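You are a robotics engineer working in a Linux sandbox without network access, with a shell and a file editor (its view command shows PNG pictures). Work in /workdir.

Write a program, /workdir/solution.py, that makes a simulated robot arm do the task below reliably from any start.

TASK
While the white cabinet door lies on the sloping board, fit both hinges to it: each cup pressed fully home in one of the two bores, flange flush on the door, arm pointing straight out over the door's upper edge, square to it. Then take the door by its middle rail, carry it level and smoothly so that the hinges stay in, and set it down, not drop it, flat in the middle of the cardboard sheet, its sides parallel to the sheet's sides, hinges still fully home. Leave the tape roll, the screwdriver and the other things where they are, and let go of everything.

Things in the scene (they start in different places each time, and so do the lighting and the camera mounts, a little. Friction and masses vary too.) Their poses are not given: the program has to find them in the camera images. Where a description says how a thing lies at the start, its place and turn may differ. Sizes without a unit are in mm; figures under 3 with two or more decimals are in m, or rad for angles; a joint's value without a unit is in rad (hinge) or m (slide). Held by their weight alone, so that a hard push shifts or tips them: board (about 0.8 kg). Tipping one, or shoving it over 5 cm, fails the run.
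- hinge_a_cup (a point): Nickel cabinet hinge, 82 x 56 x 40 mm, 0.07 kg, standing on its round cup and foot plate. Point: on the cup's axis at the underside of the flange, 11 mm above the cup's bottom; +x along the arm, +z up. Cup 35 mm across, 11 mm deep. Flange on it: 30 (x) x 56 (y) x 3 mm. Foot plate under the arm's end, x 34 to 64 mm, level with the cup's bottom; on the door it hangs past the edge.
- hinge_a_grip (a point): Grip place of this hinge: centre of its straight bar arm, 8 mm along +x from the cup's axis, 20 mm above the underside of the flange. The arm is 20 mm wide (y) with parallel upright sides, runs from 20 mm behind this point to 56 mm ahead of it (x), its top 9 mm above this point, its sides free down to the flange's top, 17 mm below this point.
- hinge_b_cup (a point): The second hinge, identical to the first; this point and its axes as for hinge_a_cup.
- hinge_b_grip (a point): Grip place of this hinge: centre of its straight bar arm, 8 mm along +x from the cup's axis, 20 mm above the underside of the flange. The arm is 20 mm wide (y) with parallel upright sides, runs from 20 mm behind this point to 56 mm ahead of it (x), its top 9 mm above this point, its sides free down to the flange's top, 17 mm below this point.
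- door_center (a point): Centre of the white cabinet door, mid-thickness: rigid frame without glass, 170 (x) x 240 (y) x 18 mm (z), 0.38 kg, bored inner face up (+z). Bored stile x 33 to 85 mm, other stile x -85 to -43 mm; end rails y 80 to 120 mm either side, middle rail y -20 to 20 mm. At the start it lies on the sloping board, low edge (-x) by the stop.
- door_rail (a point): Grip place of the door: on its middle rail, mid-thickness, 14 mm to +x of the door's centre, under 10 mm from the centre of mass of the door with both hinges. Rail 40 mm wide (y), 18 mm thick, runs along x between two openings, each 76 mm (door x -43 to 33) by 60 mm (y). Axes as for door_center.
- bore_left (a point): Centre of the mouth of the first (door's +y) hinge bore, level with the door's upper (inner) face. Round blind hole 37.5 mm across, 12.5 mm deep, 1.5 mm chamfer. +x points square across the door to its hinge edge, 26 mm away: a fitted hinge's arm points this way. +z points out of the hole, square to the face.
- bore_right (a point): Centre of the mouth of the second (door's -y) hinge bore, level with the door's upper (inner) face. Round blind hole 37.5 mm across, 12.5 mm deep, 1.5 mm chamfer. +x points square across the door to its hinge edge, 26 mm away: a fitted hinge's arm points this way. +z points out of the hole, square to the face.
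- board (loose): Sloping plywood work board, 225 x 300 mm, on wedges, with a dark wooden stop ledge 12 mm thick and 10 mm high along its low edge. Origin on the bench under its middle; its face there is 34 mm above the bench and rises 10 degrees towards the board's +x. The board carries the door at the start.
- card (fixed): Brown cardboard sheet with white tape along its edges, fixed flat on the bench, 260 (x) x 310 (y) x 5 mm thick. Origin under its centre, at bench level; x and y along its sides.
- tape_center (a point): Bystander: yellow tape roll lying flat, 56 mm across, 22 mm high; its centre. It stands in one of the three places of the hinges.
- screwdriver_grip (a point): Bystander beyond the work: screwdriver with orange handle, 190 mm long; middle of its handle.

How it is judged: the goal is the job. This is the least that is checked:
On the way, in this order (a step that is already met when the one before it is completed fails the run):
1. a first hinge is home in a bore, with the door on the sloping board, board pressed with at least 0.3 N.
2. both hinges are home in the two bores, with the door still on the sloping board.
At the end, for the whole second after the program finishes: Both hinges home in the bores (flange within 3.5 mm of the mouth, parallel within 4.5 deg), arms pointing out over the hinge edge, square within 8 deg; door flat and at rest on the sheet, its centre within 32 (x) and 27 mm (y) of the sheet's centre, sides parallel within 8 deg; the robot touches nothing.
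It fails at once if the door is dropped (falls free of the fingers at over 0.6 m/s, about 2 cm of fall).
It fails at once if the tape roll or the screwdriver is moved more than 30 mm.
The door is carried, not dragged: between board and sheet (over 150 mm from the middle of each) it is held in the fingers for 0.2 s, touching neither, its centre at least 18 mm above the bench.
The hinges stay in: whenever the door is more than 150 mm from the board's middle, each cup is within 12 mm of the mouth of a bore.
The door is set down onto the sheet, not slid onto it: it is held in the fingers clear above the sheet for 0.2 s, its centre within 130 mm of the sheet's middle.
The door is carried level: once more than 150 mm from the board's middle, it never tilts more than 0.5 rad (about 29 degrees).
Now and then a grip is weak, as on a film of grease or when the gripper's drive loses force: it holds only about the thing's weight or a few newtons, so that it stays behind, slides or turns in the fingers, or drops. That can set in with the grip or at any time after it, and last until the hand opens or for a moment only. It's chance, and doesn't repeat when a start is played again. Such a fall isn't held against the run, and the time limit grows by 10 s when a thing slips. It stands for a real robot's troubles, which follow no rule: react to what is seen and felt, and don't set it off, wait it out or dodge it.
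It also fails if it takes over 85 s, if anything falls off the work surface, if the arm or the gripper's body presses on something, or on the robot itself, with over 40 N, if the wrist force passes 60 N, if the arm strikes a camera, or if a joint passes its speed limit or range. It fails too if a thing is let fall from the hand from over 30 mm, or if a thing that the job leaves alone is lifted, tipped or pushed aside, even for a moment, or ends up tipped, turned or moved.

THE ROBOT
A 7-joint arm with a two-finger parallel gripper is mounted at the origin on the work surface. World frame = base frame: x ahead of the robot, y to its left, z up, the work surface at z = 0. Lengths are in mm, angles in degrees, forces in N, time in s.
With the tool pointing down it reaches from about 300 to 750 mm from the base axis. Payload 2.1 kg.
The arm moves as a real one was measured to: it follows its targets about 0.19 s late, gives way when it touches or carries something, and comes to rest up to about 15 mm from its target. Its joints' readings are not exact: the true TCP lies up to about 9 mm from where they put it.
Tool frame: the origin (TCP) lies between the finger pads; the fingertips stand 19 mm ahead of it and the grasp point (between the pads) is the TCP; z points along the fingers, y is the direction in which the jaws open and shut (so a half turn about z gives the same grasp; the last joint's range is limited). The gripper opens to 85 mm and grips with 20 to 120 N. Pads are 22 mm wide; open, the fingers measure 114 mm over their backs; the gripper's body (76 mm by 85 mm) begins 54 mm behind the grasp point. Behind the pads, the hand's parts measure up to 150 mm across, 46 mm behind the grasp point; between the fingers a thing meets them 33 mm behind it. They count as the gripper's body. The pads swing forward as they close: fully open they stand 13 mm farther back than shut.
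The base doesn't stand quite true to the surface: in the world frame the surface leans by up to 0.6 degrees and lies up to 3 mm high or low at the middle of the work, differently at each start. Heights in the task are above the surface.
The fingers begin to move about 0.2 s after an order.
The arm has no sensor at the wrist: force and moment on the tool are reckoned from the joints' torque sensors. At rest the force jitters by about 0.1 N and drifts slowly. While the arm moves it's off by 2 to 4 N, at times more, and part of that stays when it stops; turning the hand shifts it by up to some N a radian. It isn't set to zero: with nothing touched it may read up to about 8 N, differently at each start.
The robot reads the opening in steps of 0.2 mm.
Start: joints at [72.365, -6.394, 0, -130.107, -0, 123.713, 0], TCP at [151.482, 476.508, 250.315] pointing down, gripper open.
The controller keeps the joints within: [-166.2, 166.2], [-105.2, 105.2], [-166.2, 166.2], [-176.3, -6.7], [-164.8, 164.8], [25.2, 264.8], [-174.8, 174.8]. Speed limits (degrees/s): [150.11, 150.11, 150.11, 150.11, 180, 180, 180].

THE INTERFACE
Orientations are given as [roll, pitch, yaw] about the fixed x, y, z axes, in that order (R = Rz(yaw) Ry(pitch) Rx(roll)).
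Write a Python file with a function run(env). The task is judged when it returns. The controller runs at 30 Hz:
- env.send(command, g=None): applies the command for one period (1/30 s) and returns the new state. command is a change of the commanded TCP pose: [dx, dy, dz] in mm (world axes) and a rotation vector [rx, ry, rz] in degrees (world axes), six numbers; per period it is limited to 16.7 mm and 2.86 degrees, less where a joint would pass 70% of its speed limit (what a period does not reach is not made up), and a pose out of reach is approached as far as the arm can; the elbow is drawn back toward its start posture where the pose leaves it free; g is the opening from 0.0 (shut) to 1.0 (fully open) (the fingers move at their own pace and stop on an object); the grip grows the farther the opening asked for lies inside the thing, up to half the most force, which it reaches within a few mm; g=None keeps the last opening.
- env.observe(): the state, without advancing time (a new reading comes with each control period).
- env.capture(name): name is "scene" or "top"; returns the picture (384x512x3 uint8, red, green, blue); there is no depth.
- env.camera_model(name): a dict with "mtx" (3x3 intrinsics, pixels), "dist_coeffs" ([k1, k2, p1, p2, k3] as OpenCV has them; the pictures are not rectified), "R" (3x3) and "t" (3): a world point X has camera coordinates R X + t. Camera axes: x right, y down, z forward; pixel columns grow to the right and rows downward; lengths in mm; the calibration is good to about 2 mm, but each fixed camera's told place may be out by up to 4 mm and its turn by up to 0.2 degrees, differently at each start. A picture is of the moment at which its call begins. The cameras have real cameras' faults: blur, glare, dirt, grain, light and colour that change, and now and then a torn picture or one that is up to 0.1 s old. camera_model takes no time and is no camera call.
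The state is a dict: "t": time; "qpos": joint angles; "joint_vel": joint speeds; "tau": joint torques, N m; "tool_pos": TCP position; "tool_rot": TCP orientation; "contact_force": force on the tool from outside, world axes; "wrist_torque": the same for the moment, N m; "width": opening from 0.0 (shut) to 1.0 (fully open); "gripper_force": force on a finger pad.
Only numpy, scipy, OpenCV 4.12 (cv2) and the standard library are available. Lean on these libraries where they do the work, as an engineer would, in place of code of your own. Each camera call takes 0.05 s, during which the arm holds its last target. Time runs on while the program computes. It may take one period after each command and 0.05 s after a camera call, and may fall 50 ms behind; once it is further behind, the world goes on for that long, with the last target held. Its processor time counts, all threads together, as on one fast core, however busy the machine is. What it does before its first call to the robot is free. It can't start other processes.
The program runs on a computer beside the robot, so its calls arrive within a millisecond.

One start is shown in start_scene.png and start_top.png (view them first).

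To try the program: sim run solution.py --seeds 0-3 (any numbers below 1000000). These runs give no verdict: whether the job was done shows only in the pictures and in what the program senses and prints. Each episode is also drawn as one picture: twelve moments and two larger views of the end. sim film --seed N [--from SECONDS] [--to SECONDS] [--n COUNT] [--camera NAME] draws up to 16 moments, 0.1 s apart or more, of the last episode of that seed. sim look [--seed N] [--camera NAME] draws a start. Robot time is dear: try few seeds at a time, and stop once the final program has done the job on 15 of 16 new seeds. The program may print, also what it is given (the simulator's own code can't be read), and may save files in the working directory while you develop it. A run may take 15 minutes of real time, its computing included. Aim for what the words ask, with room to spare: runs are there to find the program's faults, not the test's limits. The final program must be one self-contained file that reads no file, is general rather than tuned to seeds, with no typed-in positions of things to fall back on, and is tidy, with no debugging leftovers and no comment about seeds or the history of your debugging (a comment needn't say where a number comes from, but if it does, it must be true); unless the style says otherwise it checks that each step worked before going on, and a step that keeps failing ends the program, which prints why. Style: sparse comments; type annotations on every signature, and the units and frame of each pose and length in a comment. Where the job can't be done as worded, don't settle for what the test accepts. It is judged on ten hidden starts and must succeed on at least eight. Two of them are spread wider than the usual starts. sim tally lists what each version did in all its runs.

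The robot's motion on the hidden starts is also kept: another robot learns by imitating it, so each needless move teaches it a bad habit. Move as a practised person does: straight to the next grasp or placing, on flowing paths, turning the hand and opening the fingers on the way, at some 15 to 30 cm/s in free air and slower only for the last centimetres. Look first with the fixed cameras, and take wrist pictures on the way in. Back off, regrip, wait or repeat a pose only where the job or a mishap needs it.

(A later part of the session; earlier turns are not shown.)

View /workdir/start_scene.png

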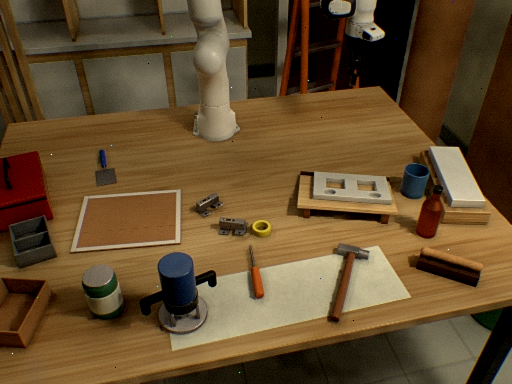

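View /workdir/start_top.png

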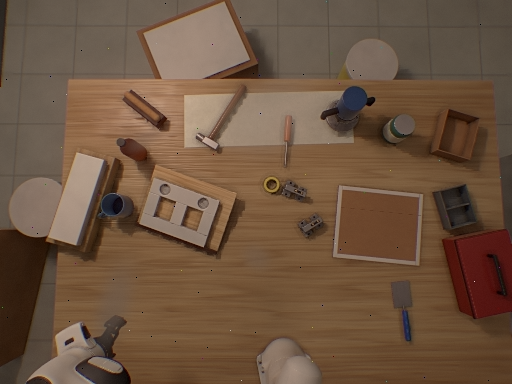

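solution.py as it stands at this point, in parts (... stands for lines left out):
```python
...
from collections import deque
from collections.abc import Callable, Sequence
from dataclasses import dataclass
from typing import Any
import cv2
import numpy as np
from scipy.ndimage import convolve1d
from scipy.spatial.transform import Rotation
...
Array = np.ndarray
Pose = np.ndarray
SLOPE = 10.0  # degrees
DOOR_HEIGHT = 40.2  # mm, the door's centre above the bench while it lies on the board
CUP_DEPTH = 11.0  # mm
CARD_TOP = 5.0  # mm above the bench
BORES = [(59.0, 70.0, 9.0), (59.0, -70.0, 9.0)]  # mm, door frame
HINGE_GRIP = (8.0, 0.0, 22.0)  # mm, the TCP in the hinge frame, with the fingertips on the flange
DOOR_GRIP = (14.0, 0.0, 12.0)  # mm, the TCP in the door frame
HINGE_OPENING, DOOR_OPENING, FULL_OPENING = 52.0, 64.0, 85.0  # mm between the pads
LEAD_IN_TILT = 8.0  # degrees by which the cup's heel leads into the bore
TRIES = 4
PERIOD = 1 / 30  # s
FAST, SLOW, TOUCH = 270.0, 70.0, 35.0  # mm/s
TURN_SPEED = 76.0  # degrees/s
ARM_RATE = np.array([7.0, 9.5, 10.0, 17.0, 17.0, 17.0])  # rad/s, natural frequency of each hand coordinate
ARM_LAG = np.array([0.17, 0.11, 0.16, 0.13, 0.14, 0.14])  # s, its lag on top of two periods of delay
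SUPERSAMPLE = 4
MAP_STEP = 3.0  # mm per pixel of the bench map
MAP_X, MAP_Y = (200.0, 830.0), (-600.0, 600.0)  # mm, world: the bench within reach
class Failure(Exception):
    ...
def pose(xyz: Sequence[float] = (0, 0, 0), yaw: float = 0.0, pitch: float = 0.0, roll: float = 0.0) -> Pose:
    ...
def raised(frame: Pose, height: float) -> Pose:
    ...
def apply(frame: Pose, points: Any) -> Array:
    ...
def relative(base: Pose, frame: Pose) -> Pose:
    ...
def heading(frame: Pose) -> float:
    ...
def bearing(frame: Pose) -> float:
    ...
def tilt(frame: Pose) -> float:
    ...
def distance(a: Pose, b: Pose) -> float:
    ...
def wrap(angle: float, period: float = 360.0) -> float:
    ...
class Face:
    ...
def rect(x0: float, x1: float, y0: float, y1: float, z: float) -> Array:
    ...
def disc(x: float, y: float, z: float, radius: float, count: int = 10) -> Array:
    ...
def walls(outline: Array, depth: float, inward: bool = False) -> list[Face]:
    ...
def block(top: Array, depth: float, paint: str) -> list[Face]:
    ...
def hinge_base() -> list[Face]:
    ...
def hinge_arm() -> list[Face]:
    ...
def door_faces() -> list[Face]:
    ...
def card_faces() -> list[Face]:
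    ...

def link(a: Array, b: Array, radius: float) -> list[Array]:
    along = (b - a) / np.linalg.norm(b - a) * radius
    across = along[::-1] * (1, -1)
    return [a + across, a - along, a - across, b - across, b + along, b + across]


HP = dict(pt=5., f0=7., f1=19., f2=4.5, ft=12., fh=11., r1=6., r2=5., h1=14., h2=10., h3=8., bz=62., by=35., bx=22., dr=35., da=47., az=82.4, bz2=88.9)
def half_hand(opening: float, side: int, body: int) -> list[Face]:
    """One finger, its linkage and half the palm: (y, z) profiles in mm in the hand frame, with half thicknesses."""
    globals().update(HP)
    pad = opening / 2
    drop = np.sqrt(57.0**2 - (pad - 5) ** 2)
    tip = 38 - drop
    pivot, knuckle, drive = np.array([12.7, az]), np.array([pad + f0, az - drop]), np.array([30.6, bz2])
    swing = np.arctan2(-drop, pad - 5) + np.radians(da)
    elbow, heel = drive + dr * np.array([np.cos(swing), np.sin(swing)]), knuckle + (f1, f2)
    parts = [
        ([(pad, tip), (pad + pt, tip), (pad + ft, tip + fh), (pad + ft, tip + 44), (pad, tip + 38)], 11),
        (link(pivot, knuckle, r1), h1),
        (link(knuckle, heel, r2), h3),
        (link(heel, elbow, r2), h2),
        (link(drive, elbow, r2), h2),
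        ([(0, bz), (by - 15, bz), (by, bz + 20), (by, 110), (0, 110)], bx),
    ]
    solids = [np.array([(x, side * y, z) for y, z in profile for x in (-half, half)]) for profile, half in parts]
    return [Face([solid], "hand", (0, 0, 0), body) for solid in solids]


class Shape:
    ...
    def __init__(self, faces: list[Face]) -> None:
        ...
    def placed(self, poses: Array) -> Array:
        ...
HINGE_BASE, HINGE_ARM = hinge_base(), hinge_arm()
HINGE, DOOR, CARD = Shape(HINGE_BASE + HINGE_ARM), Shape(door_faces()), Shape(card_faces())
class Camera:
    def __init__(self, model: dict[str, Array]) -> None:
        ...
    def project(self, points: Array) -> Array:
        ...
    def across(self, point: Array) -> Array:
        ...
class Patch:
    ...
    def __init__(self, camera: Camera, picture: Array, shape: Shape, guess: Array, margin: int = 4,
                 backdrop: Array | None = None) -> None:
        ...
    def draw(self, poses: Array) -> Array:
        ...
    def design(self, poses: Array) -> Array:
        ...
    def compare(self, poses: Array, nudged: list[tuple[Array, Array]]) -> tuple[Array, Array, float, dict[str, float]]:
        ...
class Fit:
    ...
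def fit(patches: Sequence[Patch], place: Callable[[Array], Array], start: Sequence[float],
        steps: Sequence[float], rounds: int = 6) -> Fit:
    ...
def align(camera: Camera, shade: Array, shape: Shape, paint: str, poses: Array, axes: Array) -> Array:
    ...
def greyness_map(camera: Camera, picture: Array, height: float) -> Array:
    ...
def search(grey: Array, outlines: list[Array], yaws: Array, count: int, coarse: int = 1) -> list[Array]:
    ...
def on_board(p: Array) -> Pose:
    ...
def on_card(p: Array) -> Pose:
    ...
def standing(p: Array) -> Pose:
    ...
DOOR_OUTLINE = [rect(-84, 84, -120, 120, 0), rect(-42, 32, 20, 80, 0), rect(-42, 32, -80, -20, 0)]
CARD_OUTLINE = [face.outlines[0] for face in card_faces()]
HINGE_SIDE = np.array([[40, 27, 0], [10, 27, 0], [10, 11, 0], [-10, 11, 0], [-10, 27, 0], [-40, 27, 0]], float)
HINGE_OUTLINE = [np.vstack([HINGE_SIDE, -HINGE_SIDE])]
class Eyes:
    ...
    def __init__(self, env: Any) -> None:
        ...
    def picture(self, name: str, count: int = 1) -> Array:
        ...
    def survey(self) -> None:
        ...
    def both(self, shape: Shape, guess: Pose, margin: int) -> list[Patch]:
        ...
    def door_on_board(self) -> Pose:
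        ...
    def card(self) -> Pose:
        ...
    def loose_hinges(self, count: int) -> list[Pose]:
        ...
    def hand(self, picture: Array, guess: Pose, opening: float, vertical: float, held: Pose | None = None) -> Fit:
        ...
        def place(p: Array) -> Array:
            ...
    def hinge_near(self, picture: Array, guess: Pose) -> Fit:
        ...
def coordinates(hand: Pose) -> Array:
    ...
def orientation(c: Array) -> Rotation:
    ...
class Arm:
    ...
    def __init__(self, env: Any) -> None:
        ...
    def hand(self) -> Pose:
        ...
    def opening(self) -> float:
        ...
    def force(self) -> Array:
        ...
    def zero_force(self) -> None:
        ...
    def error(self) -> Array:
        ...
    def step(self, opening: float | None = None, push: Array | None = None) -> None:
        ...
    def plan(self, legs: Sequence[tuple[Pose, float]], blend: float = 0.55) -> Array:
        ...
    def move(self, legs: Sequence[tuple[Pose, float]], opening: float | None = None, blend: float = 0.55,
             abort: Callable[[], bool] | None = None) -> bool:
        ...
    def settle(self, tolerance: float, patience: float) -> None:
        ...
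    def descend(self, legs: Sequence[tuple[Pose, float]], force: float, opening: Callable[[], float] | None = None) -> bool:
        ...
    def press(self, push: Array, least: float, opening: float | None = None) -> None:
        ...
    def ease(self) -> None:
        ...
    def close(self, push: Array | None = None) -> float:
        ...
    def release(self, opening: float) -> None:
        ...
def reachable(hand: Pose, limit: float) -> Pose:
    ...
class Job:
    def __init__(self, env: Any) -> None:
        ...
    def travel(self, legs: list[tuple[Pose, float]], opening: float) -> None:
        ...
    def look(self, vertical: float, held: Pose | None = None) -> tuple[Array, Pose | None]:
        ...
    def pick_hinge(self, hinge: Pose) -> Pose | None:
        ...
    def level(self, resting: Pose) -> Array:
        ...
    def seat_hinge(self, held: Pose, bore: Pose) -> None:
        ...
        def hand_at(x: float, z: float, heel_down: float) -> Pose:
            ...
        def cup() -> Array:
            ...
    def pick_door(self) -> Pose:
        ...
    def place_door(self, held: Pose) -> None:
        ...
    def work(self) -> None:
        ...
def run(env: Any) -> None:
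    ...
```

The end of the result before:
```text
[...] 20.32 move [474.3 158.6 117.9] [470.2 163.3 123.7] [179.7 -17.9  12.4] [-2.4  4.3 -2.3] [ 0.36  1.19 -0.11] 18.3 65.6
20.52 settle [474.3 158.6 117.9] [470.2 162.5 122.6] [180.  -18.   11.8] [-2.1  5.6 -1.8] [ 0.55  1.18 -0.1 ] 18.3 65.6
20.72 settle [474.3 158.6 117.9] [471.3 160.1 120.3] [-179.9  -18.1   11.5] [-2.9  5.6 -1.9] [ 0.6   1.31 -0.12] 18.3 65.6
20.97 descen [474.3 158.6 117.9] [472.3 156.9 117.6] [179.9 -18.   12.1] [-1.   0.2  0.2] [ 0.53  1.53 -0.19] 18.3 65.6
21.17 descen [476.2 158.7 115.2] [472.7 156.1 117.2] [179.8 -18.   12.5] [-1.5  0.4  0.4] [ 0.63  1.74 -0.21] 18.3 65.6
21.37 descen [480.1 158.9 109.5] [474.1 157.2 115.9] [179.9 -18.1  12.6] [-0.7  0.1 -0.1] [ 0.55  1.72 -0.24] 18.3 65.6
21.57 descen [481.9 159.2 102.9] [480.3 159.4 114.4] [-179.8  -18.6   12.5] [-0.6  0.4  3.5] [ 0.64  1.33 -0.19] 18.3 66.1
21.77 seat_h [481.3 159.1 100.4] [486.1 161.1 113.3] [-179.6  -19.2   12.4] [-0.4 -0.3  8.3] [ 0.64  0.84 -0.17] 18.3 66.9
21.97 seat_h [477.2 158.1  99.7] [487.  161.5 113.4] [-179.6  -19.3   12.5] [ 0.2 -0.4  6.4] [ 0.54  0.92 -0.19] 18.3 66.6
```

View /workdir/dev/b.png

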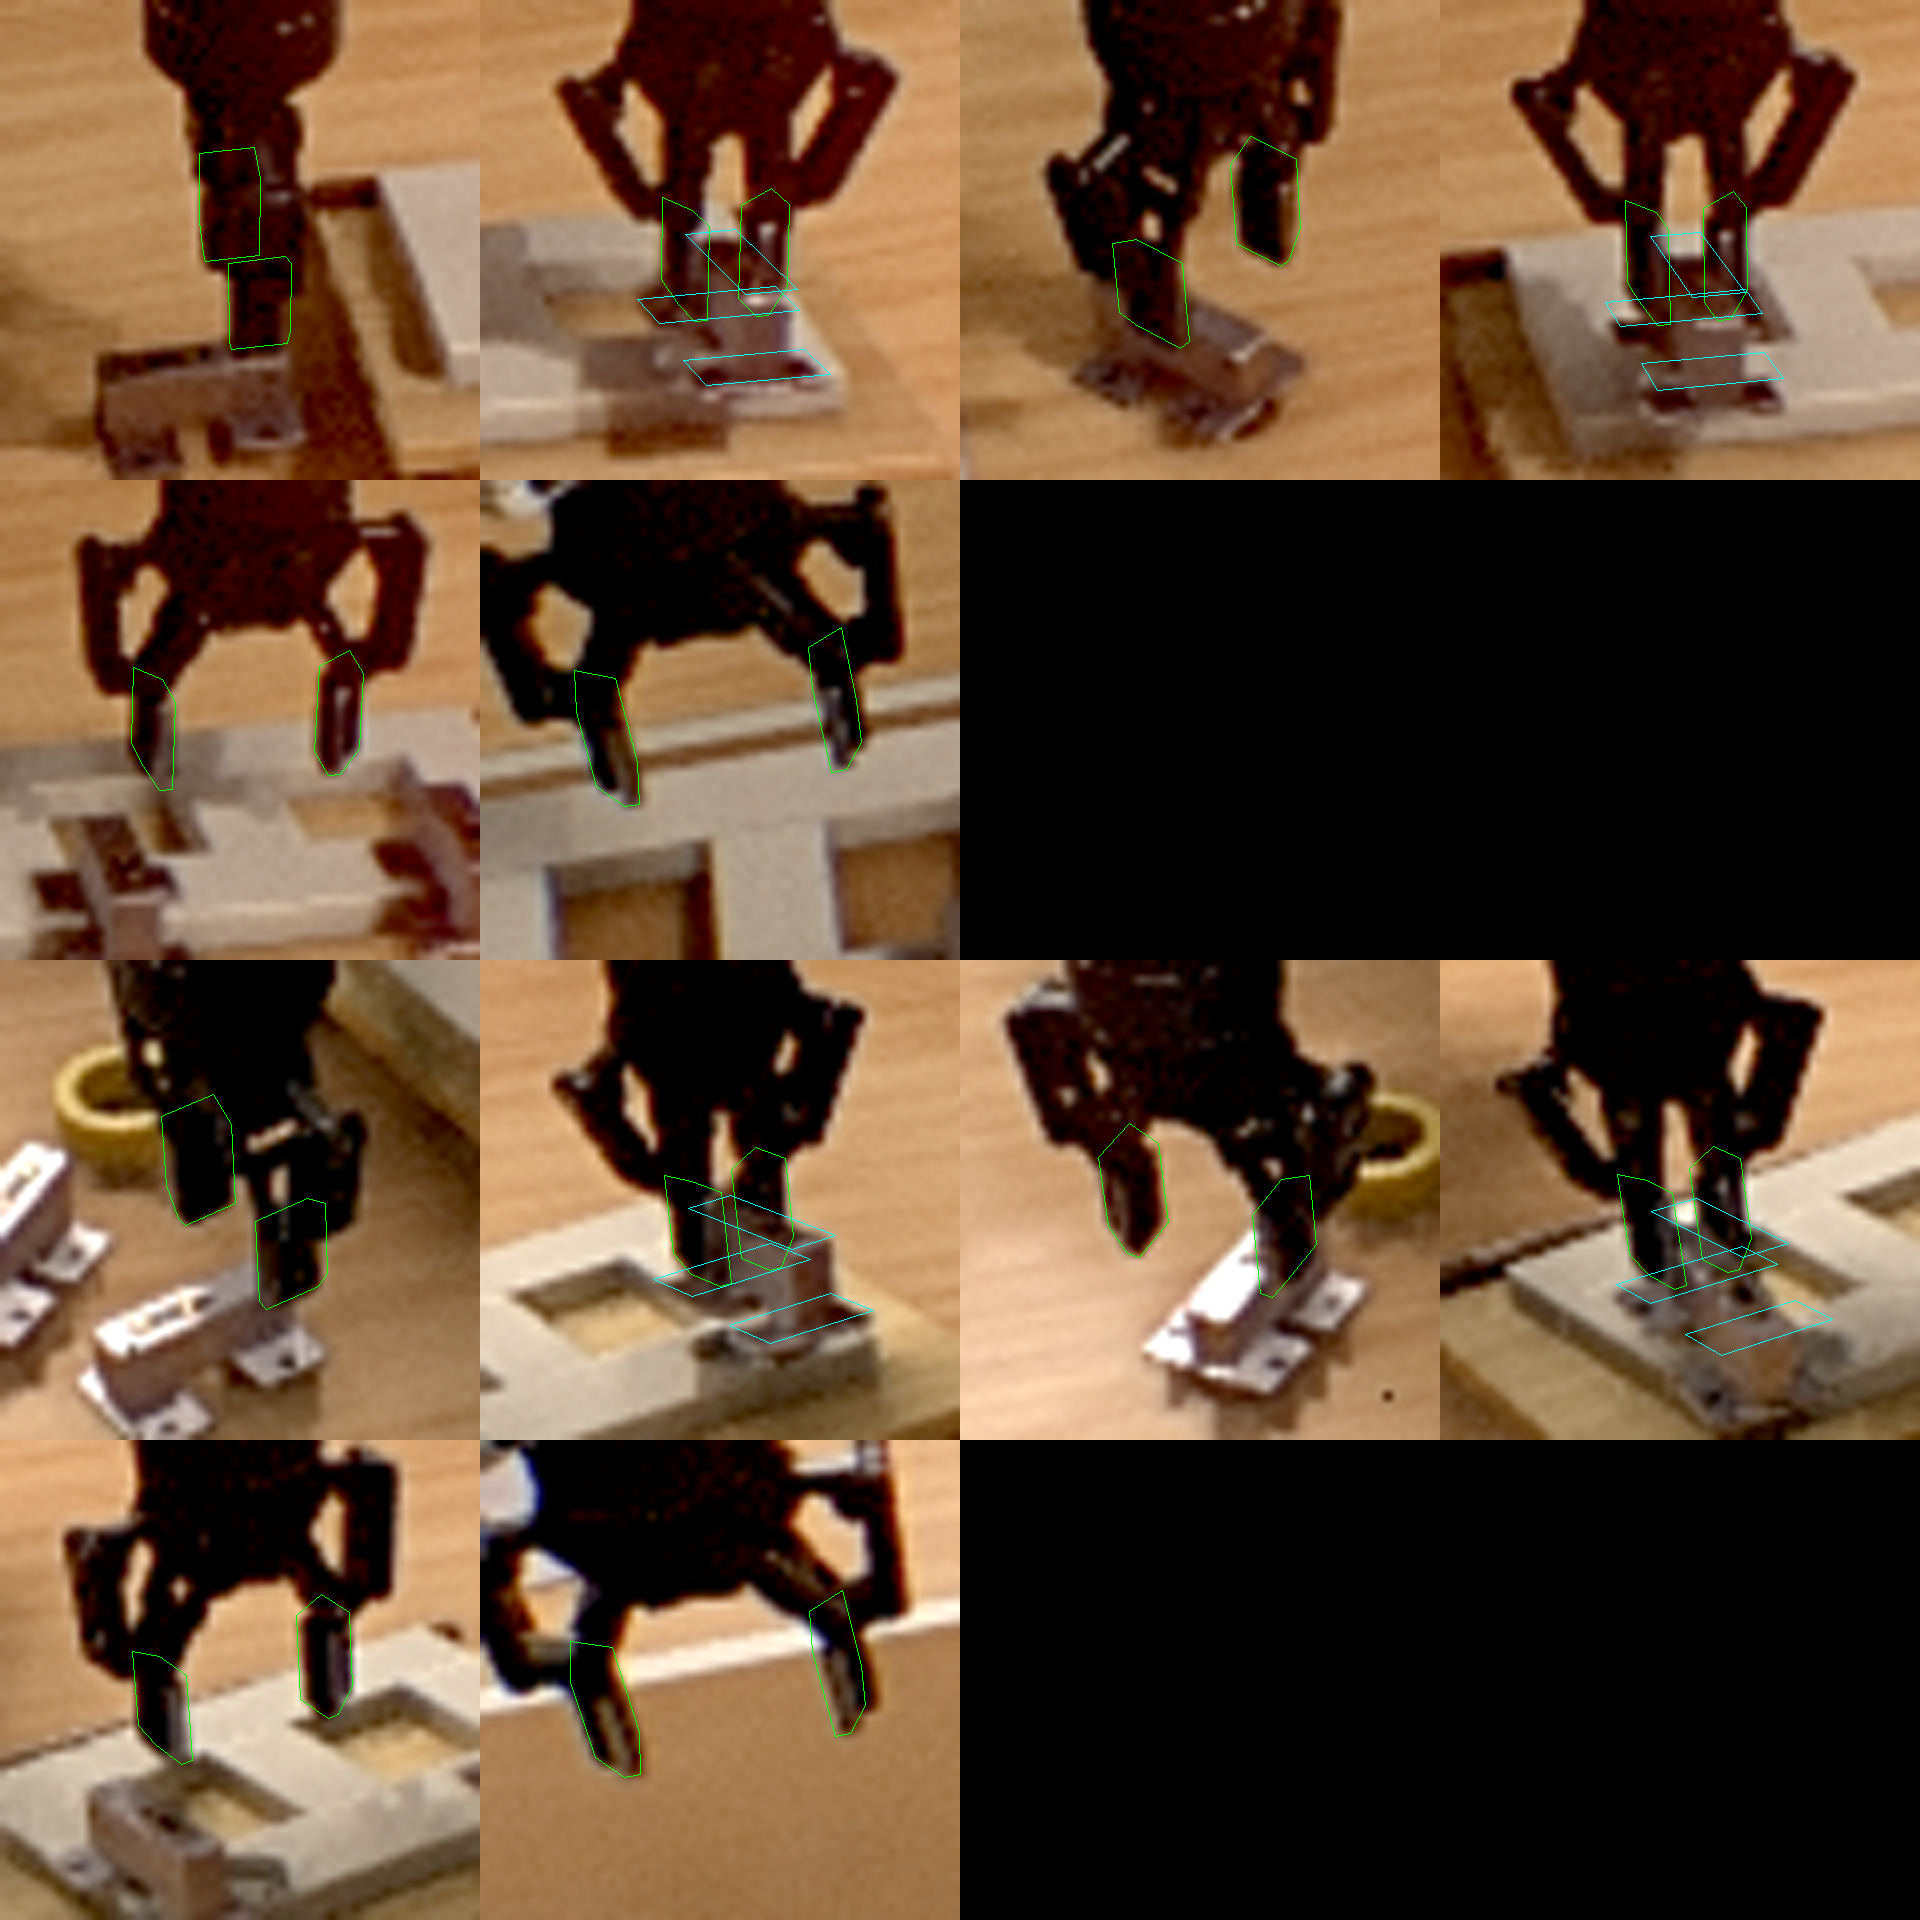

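```bash
cd /workdir; cat > dev/g2.py <<'E'
import sys,pickle; sys.path[:0]=['.']
import solution as S
from solution import *
items=[]
for k in (1,2,3,4,5):
    log,pics,looks,cm=pickle.load(open(f'dev/runs/{k}.pkl','rb'))
    for i,(pic,a,poses,cen,bd) in enumerate(looks):
        if (k,i) in ((3,3),(4,3)) or (k==4 and i>2): continue
        cam=Camera(cm['scene']); cam.centre=cen
        items.append(dict(k=(k,i),cam=cam,pic=pic.astype('f4'),bd=bd.astype('f4'),w=a[1],poses=poses,p=np.zeros(2)))
def shape(it):
    near=1 if apply(np.linalg.inv(it['poses'][0]),it['cam'].centre)[1]>0 else -1
    f,n=half_hand(it['w'],-near,0),half_hand(it['w'],near,0)
    if len(it['poses'])==1: return Shape(f+n)
    b,a=([Face(x.outlines,x.paint,x.normal,1) for x in part] for part in (HINGE_BASE,HINGE_ARM))
    return Shape(b+f+a+n)
def refit():
    for it in items:
        ax=it['cam'].across(it['poses'][0,:3,3]); it['place']=pl=(lambda p,ax=ax,it=it: pose(p@ax)@it['poses'])
        pa=Patch(it['cam'],it['pic'],shape(it),pl(it['p']),4,it['bd'])
        top=it['cam'].project(apply(pl(it['p'])[0],(0,0,85)))[1]-pa.corner[1]
        pa.used&=np.arange(len(pa.used))//pa.size[1]>top
        it['pa']=pa; it['p']=fit([pa],pl,it['p'],(1.5,1.5)).params
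def sc():
    r=[]
    for it in items:
        it['pa'].shape=shape(it); r.append(it['pa'].compare(it['place'](it['p']),[])[2])
    return np.mean(r)
P=S.HP
for step in (2,2,1,1,1,1,.5,.5):
    refit(); b=sc()
    for key in P:
        for s in (step,-step):
            while True:
                P[key]+=s; v=sc()
                if v>b+1e-4: b=v
                else: P[key]-=s; break
    print(round(b,3),P,np.mean([it['p'] for it in items],0).round(2))
refit()
for it in items: print(it['k'],round(it['w']),it['p'].round(1))
L=[]
for it in items[:12]:
    pa=it['pa']; H,W=pa.size; u,v=pa.corner
    a=cv2.resize(((it['pic'][v:v+H,u:u+W,::-1]/255)**.6*255).astype('u1'),None,fx=7,fy=7,interpolation=cv2.INTER_CUBIC); m=cv2.resize(pa.draw(it['place'](it['p']))[:,pa.shape.paints.index('hand')].reshape(H,W),None,fx=7,fy=7,interpolation=cv2.INTER_CUBIC)>.5
    cv2.drawContours(a,cv2.findContours(m.astype('u1'),cv2.RETR_LIST,1)[0],-1,(0,255,0))
    z=np.zeros((480,420,3),'u1'); a=a[:480,:420]; z[:a.shape[0],:a.shape[1]]=a; L.append(z)
cv2.imwrite('dev/a.png',np.vstack([np.hstack(L[i:i+4]) for i in (0,4,8)]))
E
OPENBLAS_NUM_THREADS=1 python dev/g2.py
```

View /workdir/dev/a.png

```text
4.069 {'pt': 5.0, 'f0': 7.0, 'f1': 19.0, 'f2': 4.5, 'ft': 12.0, 'fh': 11.0, 'r1': 6.0, 'r2': 5.0, 'h1': 12.0, 'h2': 12.0, 'h3': 8.0, 'bz': 62.0, 'by': 31.0, 'bx': 18.0, 'dr': 33.0, 'da': 47.0, 'az': 82.4, 'bz2': 88.9} [-0.01 -0.02]
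4.155 {'pt': 3.0, 'f0': 7.0, 'f1': 19.0, 'f2': 4.5, 'ft': 12.0, 'fh': 11.0, 'r1': 6.0, 'r2': 5.0, 'h1': 12.0, 'h2': 12.0, 'h3': 8.0, 'bz': 60.0, 'by': 31.0, 'bx': 16.0, 'dr': 33.0, 'da': 49.0, 'az': 82.4, 'bz2': 88.9} [ 0.   -0.78]
4.232 {'pt': 2.0, 'f0': 7.0, 'f1': 19.0, 'f2': 4.5, 'ft': 12.0, 'fh': 11.0, 'r1': 6.0, 'r2': 5.0, 'h1': 13.0, 'h2': 12.0, 'h3': 7.0, 'bz': 59.0, 'by': 32.0, 'bx': 16.0, 'dr': 32.0, 'da': 52.0, 'az': 82.4, 'bz2': 87.9} [ 0.01 -0.89]
4.252 {'pt': 1.0, 'f0': 7.0, 'f1': 19.0, 'f2': 4.5, 'ft': 12.0, 'fh': 10.0, 'r1': 5.0, 'r2': 5.0, 'h1': 14.0, 'h2': 12.0, 'h3': 7.0, 'bz': 59.0, 'by': 33.0, 'bx': 15.0, 'dr': 32.0, 'da': 53.0, 'az': 82.4, 'bz2': 87.9} [-0.01 -0.88]
4.269 {'pt': 0.0, 'f0': 7.0, 'f1': 19.0, 'f2': 4.5, 'ft': 12.0, 'fh': 9.0, 'r1': 5.0, 'r2': 5.0, 'h1': 14.0, 'h2': 12.0, 'h3': 7.0, 'bz': 58.0, 'by': 33.0, 'bx': 14.0, 'dr': 32.0, 'da': 53.0, 'az': 82.4, 'bz2': 87.9} [-0.01 -0.93]
4.269 {'pt': 0.0, 'f0': 7.0, 'f1': 19.0, 'f2': 4.5, 'ft': 12.0, 'fh': 9.0, 'r1': 5.0, 'r2': 5.0, 'h1': 14.0, 'h2': 12.0, 'h3': 7.0, 'bz': 58.0, 'by': 33.0, 'bx': 14.0, 'dr': 32.0, 'da': 53.0, 'az': 82.4, 'bz2': 87.9} [-0.01 -0.89]
4.276 {'pt': 0.0, 'f0': 7.0, 'f1': 18.5, 'f2': 4.0, 'ft': 12.0, 'fh': 9.0, 'r1': 5.0, 'r2': 5.0, 'h1': 14.0, 'h2': 11.5, 'h3': 7.0, 'bz': 57.5, 'by': 33.0, 'bx': 14.0, 'dr': 32.0, 'da': 53.0, 'az': 82.4, 'bz2': 87.9} [-0.01 -0.89]
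4.28 {'pt': 0.0, 'f0': 7.5, 'f1': 18.0, 'f2': 4.0, 'ft': 12.0, 'fh': 9.0, 'r1': 5.0, 'r2': 5.0, 'h1': 14.0, 'h2': 11.5, 'h3': 7.0, 'bz': 57.5, 'by': 33.0, 'bx': 14.0, 'dr': 32.0, 'da': 52.5, 'az': 82.4, 'bz2': 87.9} [-0.01 -0.86]
(1, 0) 52 [-0.6 -2. ]
(1, 1) 19 [ 0.2 -0.8]
(1, 2) 52 [ 0.1 -1.1]
(1, 3) 19 [ 0.1 -0.6]
(1, 4) 64 [-0.1 -0.2]
(1, 5) 64 [ 0.  -0.6]
(2, 0) 52 [ 0.2 -1.3]
(2, 1) 19 [ 0.2 -0.7]
(2, 2) 52 [-0.2 -1.1]
(2, 3) 19 [ 0.2 -0.8]
(2, 4) 64 [ 0.1 -0.2]
(2, 5) 64 [-0.1 -0.7]
(3, 0) 52 [ 0.3 -4.3]
(3, 1) 19 [ 0.  -0.9]
(3, 2) 52 [-0. -1.]
(3, 4) 64 [-0.  -0.2]
(3, 5) 64 [-0.3 -0.9]
(4, 0) 52 [-0.  -0.8]
(4, 1) 19 [-0.1 -0.6]
(4, 2) 52 [-0.2 -0.3]
(5, 0) 52 [ 0.  -0.9]
(5, 1) 19 [-0.2 -0.2]
(5, 2) 52 [ 0.2 -0.8]
(5, 3) 19 [-0.2 -0.4]
(5, 4) 64 [ 0.3 -1. ]
(5, 5) 64 [-0.2 -0.4]
```

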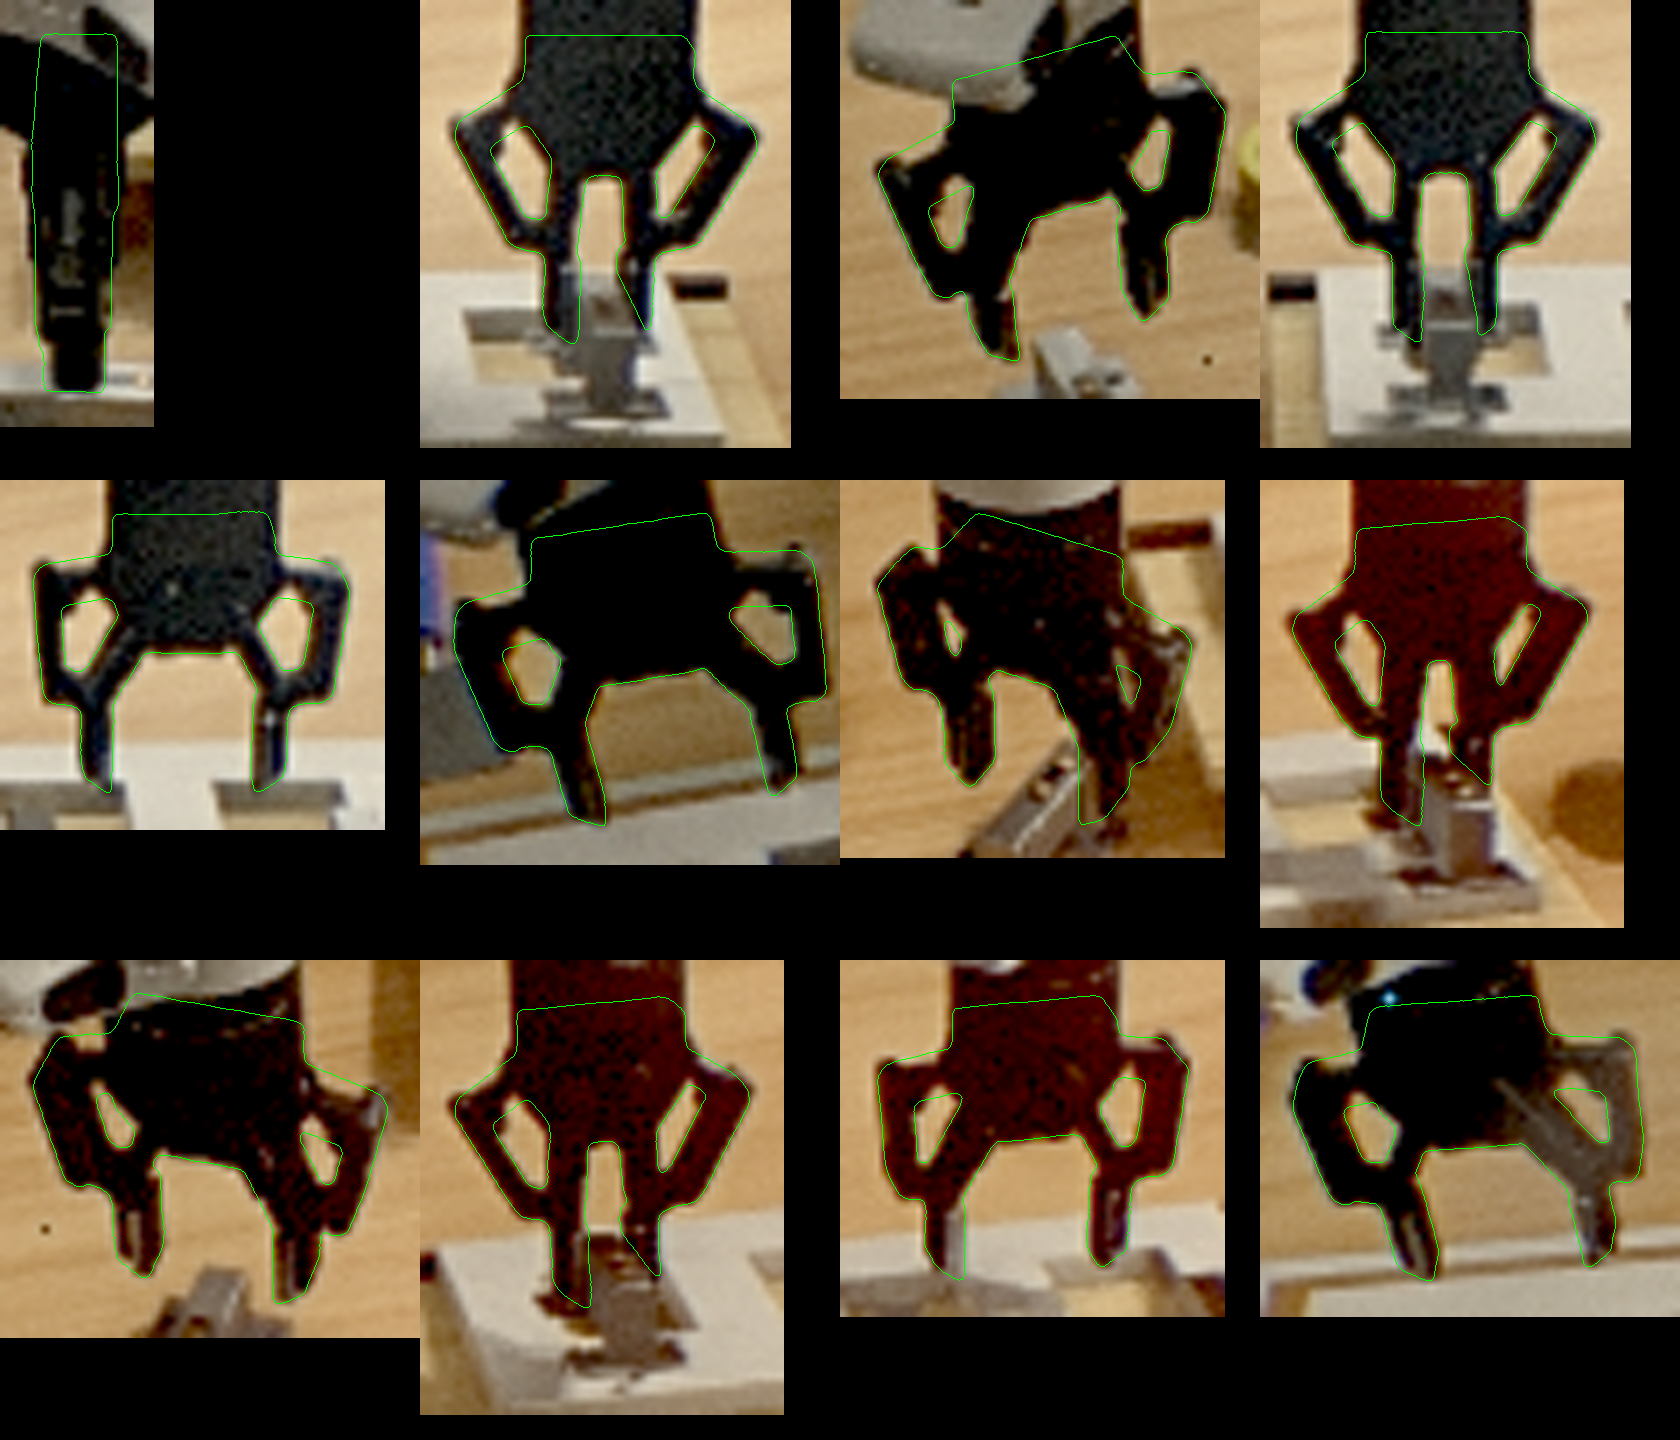

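```bash
cd /workdir; python - <<'E'
s=open('solution.py').read()
a=s.index("HP = dict("); b=s.index("\n",a)
s=s[:a]+"HP = dict(pt=3., f0=7.5, f1=18., f2=4., ft=12., fh=9., r1=5., r2=5., h1=14., h2=12., h3=7., bz=58., by=33., bx=14., dr=32., da=52., az=82.4, bz2=88., c0=72.,cr0=22.,c1=92.,cr1=36.,tx=9.,tz=0.,by0=18.)"+s[b:]
s=s.replace("([(0, bz), (by - 15, bz), (by, bz + 20), (by, 110), (0, 110)], bx),","([(0, bz), (by0, bz), (by, bz + 20), (by, 110), (0, 110)], bx),")
s=s.replace("""    return [Face([solid], "hand",""","""    solids[0][:4, 0] *= tx / 11; solids[0][:4, 2] += tz
    solids.append(np.vstack([disc(0, 0, z, radius, 12) for z, radius in ((c0, cr0), (c1, cr1), (125, cr1))]))
    return [Face([solid], "hand",""")
open('solution.py','w').write(s)
E
OPENBLAS_NUM_THREADS=1 python dev/g2.py | tr '\n' ' '
```

View /workdir/dev/a.png

```text
4.237 {'pt': 5.0, 'f0': 7.5, 'f1': 18.0, 'f2': 4.0, 'ft': 12.0, 'fh': 11.0, 'r1': 5.0, 'r2': 5.0, 'h1': 14.0, 'h2': 12.0, 'h3': 7.0, 'bz': 58.0, 'by': 33.0, 'bx': 14.0, 'dr': 32.0, 'da': 52.0, 'az': 82.4, 'bz2': 88.0, 'c0': 82.0, 'cr0': 22.0, 'c1': 120.0, 'cr1': 24.0, 'tx': 7.0, 'tz': 0.0, 'by0': 20.0} [-0.04 -0.54] 4.263 {'pt': 5.0, 'f0': 7.5, 'f1': 18.0, 'f2': 4.0, 'ft': 12.0, 'fh': 11.0, 'r1': 5.0, 'r2': 5.0, 'h1': 14.0, 'h2': 12.0, 'h3': 7.0, 'bz': 58.0, 'by': 33.0, 'bx': 14.0, 'dr': 32.0, 'da': 52.0, 'az': 82.4, 'bz2': 88.0, 'c0': 90.0, 'cr0': 22.0, 'c1': 120.0, 'cr1': 28.0, 'tx': 7.0, 'tz': 0.0, 'by0': 18.0} [-0.06 -0.89] 4.272 {'pt': 5.0, 'f0': 7.5, 'f1': 18.0, 'f2': 4.0, 'ft': 12.0, 'fh': 11.0, 'r1': 5.0, 'r2': 5.0, 'h1': 14.0, 'h2': 11.0, 'h3': 7.0, 'bz': 58.0, 'by': 33.0, 'bx': 14.0, 'dr': 32.0, 'da': 54.0, 'az': 82.4, 'bz2': 88.0, 'c0': 90.0, 'cr0': 21.0, 'c1': 120.0, 'cr1': 28.0, 'tx': 7.0, 'tz': 0.0, 'by0': 19.0} [-0.06 -0.91] 4.257 {'pt': 5.0, 'f0': 7.5, 'f1': 18.0, 'f2': 4.0, 'ft': 12.0, 'fh': 11.0, 'r1': 5.0, 'r2': 5.0, 'h1': 14.0, 'h2': 11.0, 'h3': 7.0, 'bz': 58.0, 'by': 33.0, 'bx': 14.0, 'dr': 32.0, 'da':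 54.0, 'az': 82.4, 'bz2': 88.0, 'c0': 88.0, 'cr0': 21.0, 'c1': 120.0, 'cr1': 28.0, 'tx': 7.0, 'tz': 0.0, 'by0': 19.0} [-0.06 -1.02] 4.254 {'pt': 5.0, 'f0': 7.5, 'f1': 18.0, 'f2': 4.0, 'ft': 12.0, 'fh': 11.0, 'r1': 5.0, 'r2': 5.0, 'h1': 14.0, 'h2': 11.0, 'h3': 7.0, 'bz': 58.0, 'by': 33.0, 'bx': 14.0, 'dr': 32.0, 'da': 55.0, 'az': 82.4, 'bz2': 88.0, 'c0': 87.0, 'cr0': 20.0, 'c1': 120.0, 'cr1': 28.0, 'tx': 7.0, 'tz': 0.0, 'by0': 19.0} [-0.06 -1.03] 4.261 {'pt': 5.0, 'f0': 7.5, 'f1': 18.0, 'f2': 4.0, 'ft': 12.0, 'fh': 11.0, 'r1': 5.0, 'r2': 5.0, 'h1': 14.0, 'h2': 11.0, 'h3': 7.0, 'bz': 58.0, 'by': 33.0, 'bx': 14.0, 'dr': 32.0, 'da': 53.0, 'az': 82.4, 'bz2': 88.0, 'c0': 84.0, 'cr0': 20.0, 'c1': 120.0, 'cr1': 28.0, 'tx': 7.0, 'tz': 0.0, 'by0': 19.0} [-0.05 -1.05] 4.264 {'pt': 5.0, 'f0': 7.5, 'f1': 18.0, 'f2': 4.5, 'ft': 11.5, 'fh': 11.0, 'r1': 5.0, 'r2': 5.0, 'h1': 14.0, 'h2': 11.5, 'h3': 7.0, 'bz': 58.0, 'by': 33.0, 'bx': 14.0, 'dr': 32.0, 'da': 53.5, 'az': 82.4, 'bz2': 88.0, 'c0': 84.0, 'cr0': 20.0, 'c1': 120.0, 'cr1': 28.0, 'tx': 7.0, 'tz': 0.0, 'by0': 18.5} [-0.05 -1.01] 4.276 {'pt': 4.5, 'f0': 8.0, 'f1': 17.5, 'f2': 4.5, 'ft': 12.0, 'fh': 11.0, 'r1': 5.0, 'r2': 5.0, 'h1': 14.0, 'h2': 11.5, 'h3': 7.0, 'bz': 58.0, 'by': 32.5, 'bx': 13.5, 'dr': 32.0, 'da': 53.5, 'az': 82.4, 'bz2': 88.0, 'c0': 84.0, 'cr0': 19.5, 'c1': 120.0, 'cr1': 28.0, 'tx': 7.0, 'tz': 0.0, 'by0': 19.0} [-0.06 -1.1 ] (1, 0) 52 [-0.5 -1. ] (1, 1) 19 [ 0.2 -1.1] (1, 2) 52 [ 0.1 -1.6] (1, 3) 19 [ 0.  -0.8] (1, 4) 64 [-0.1 -0.6] (1, 5) 64 [-0. -1.] (2, 0) 52 [ 0.3 -1.9] (2, 1) 19 [ 0.2 -0.8] (2, 2) 52 [-0.1 -1.6] (2, 3) 19 [ 0.2 -1.1] (2, 4) 64 [ 0.1 -0.6] (2, 5) 64 [-0.1 -1.2] (3, 0) 52 [-0.1 -4.6] (3, 1) 19 [ 0.1 -1.2] (3, 2) 52 [-0.3 -1.7] (3, 4) 64 [ 0.  -0.8] (3, 5) 64 [-0.3 -1.4] (4, 0) 52 [-0.4 -1.4] (4, 1) 19 [-0.  -0.8] (4, 2) 52 [-0.4 -0.7] (5, 0) 52 [-0.  -1.4] (5, 1) 19 [-0.1 -0.2] (5, 2) 52 [ 0.3 -1.4] (5, 3) 19 [-0.1 -0.6] (5, 4) 64 [ 0.  -1.2] (5, 5) 64 [-0.2 -0.9]
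```

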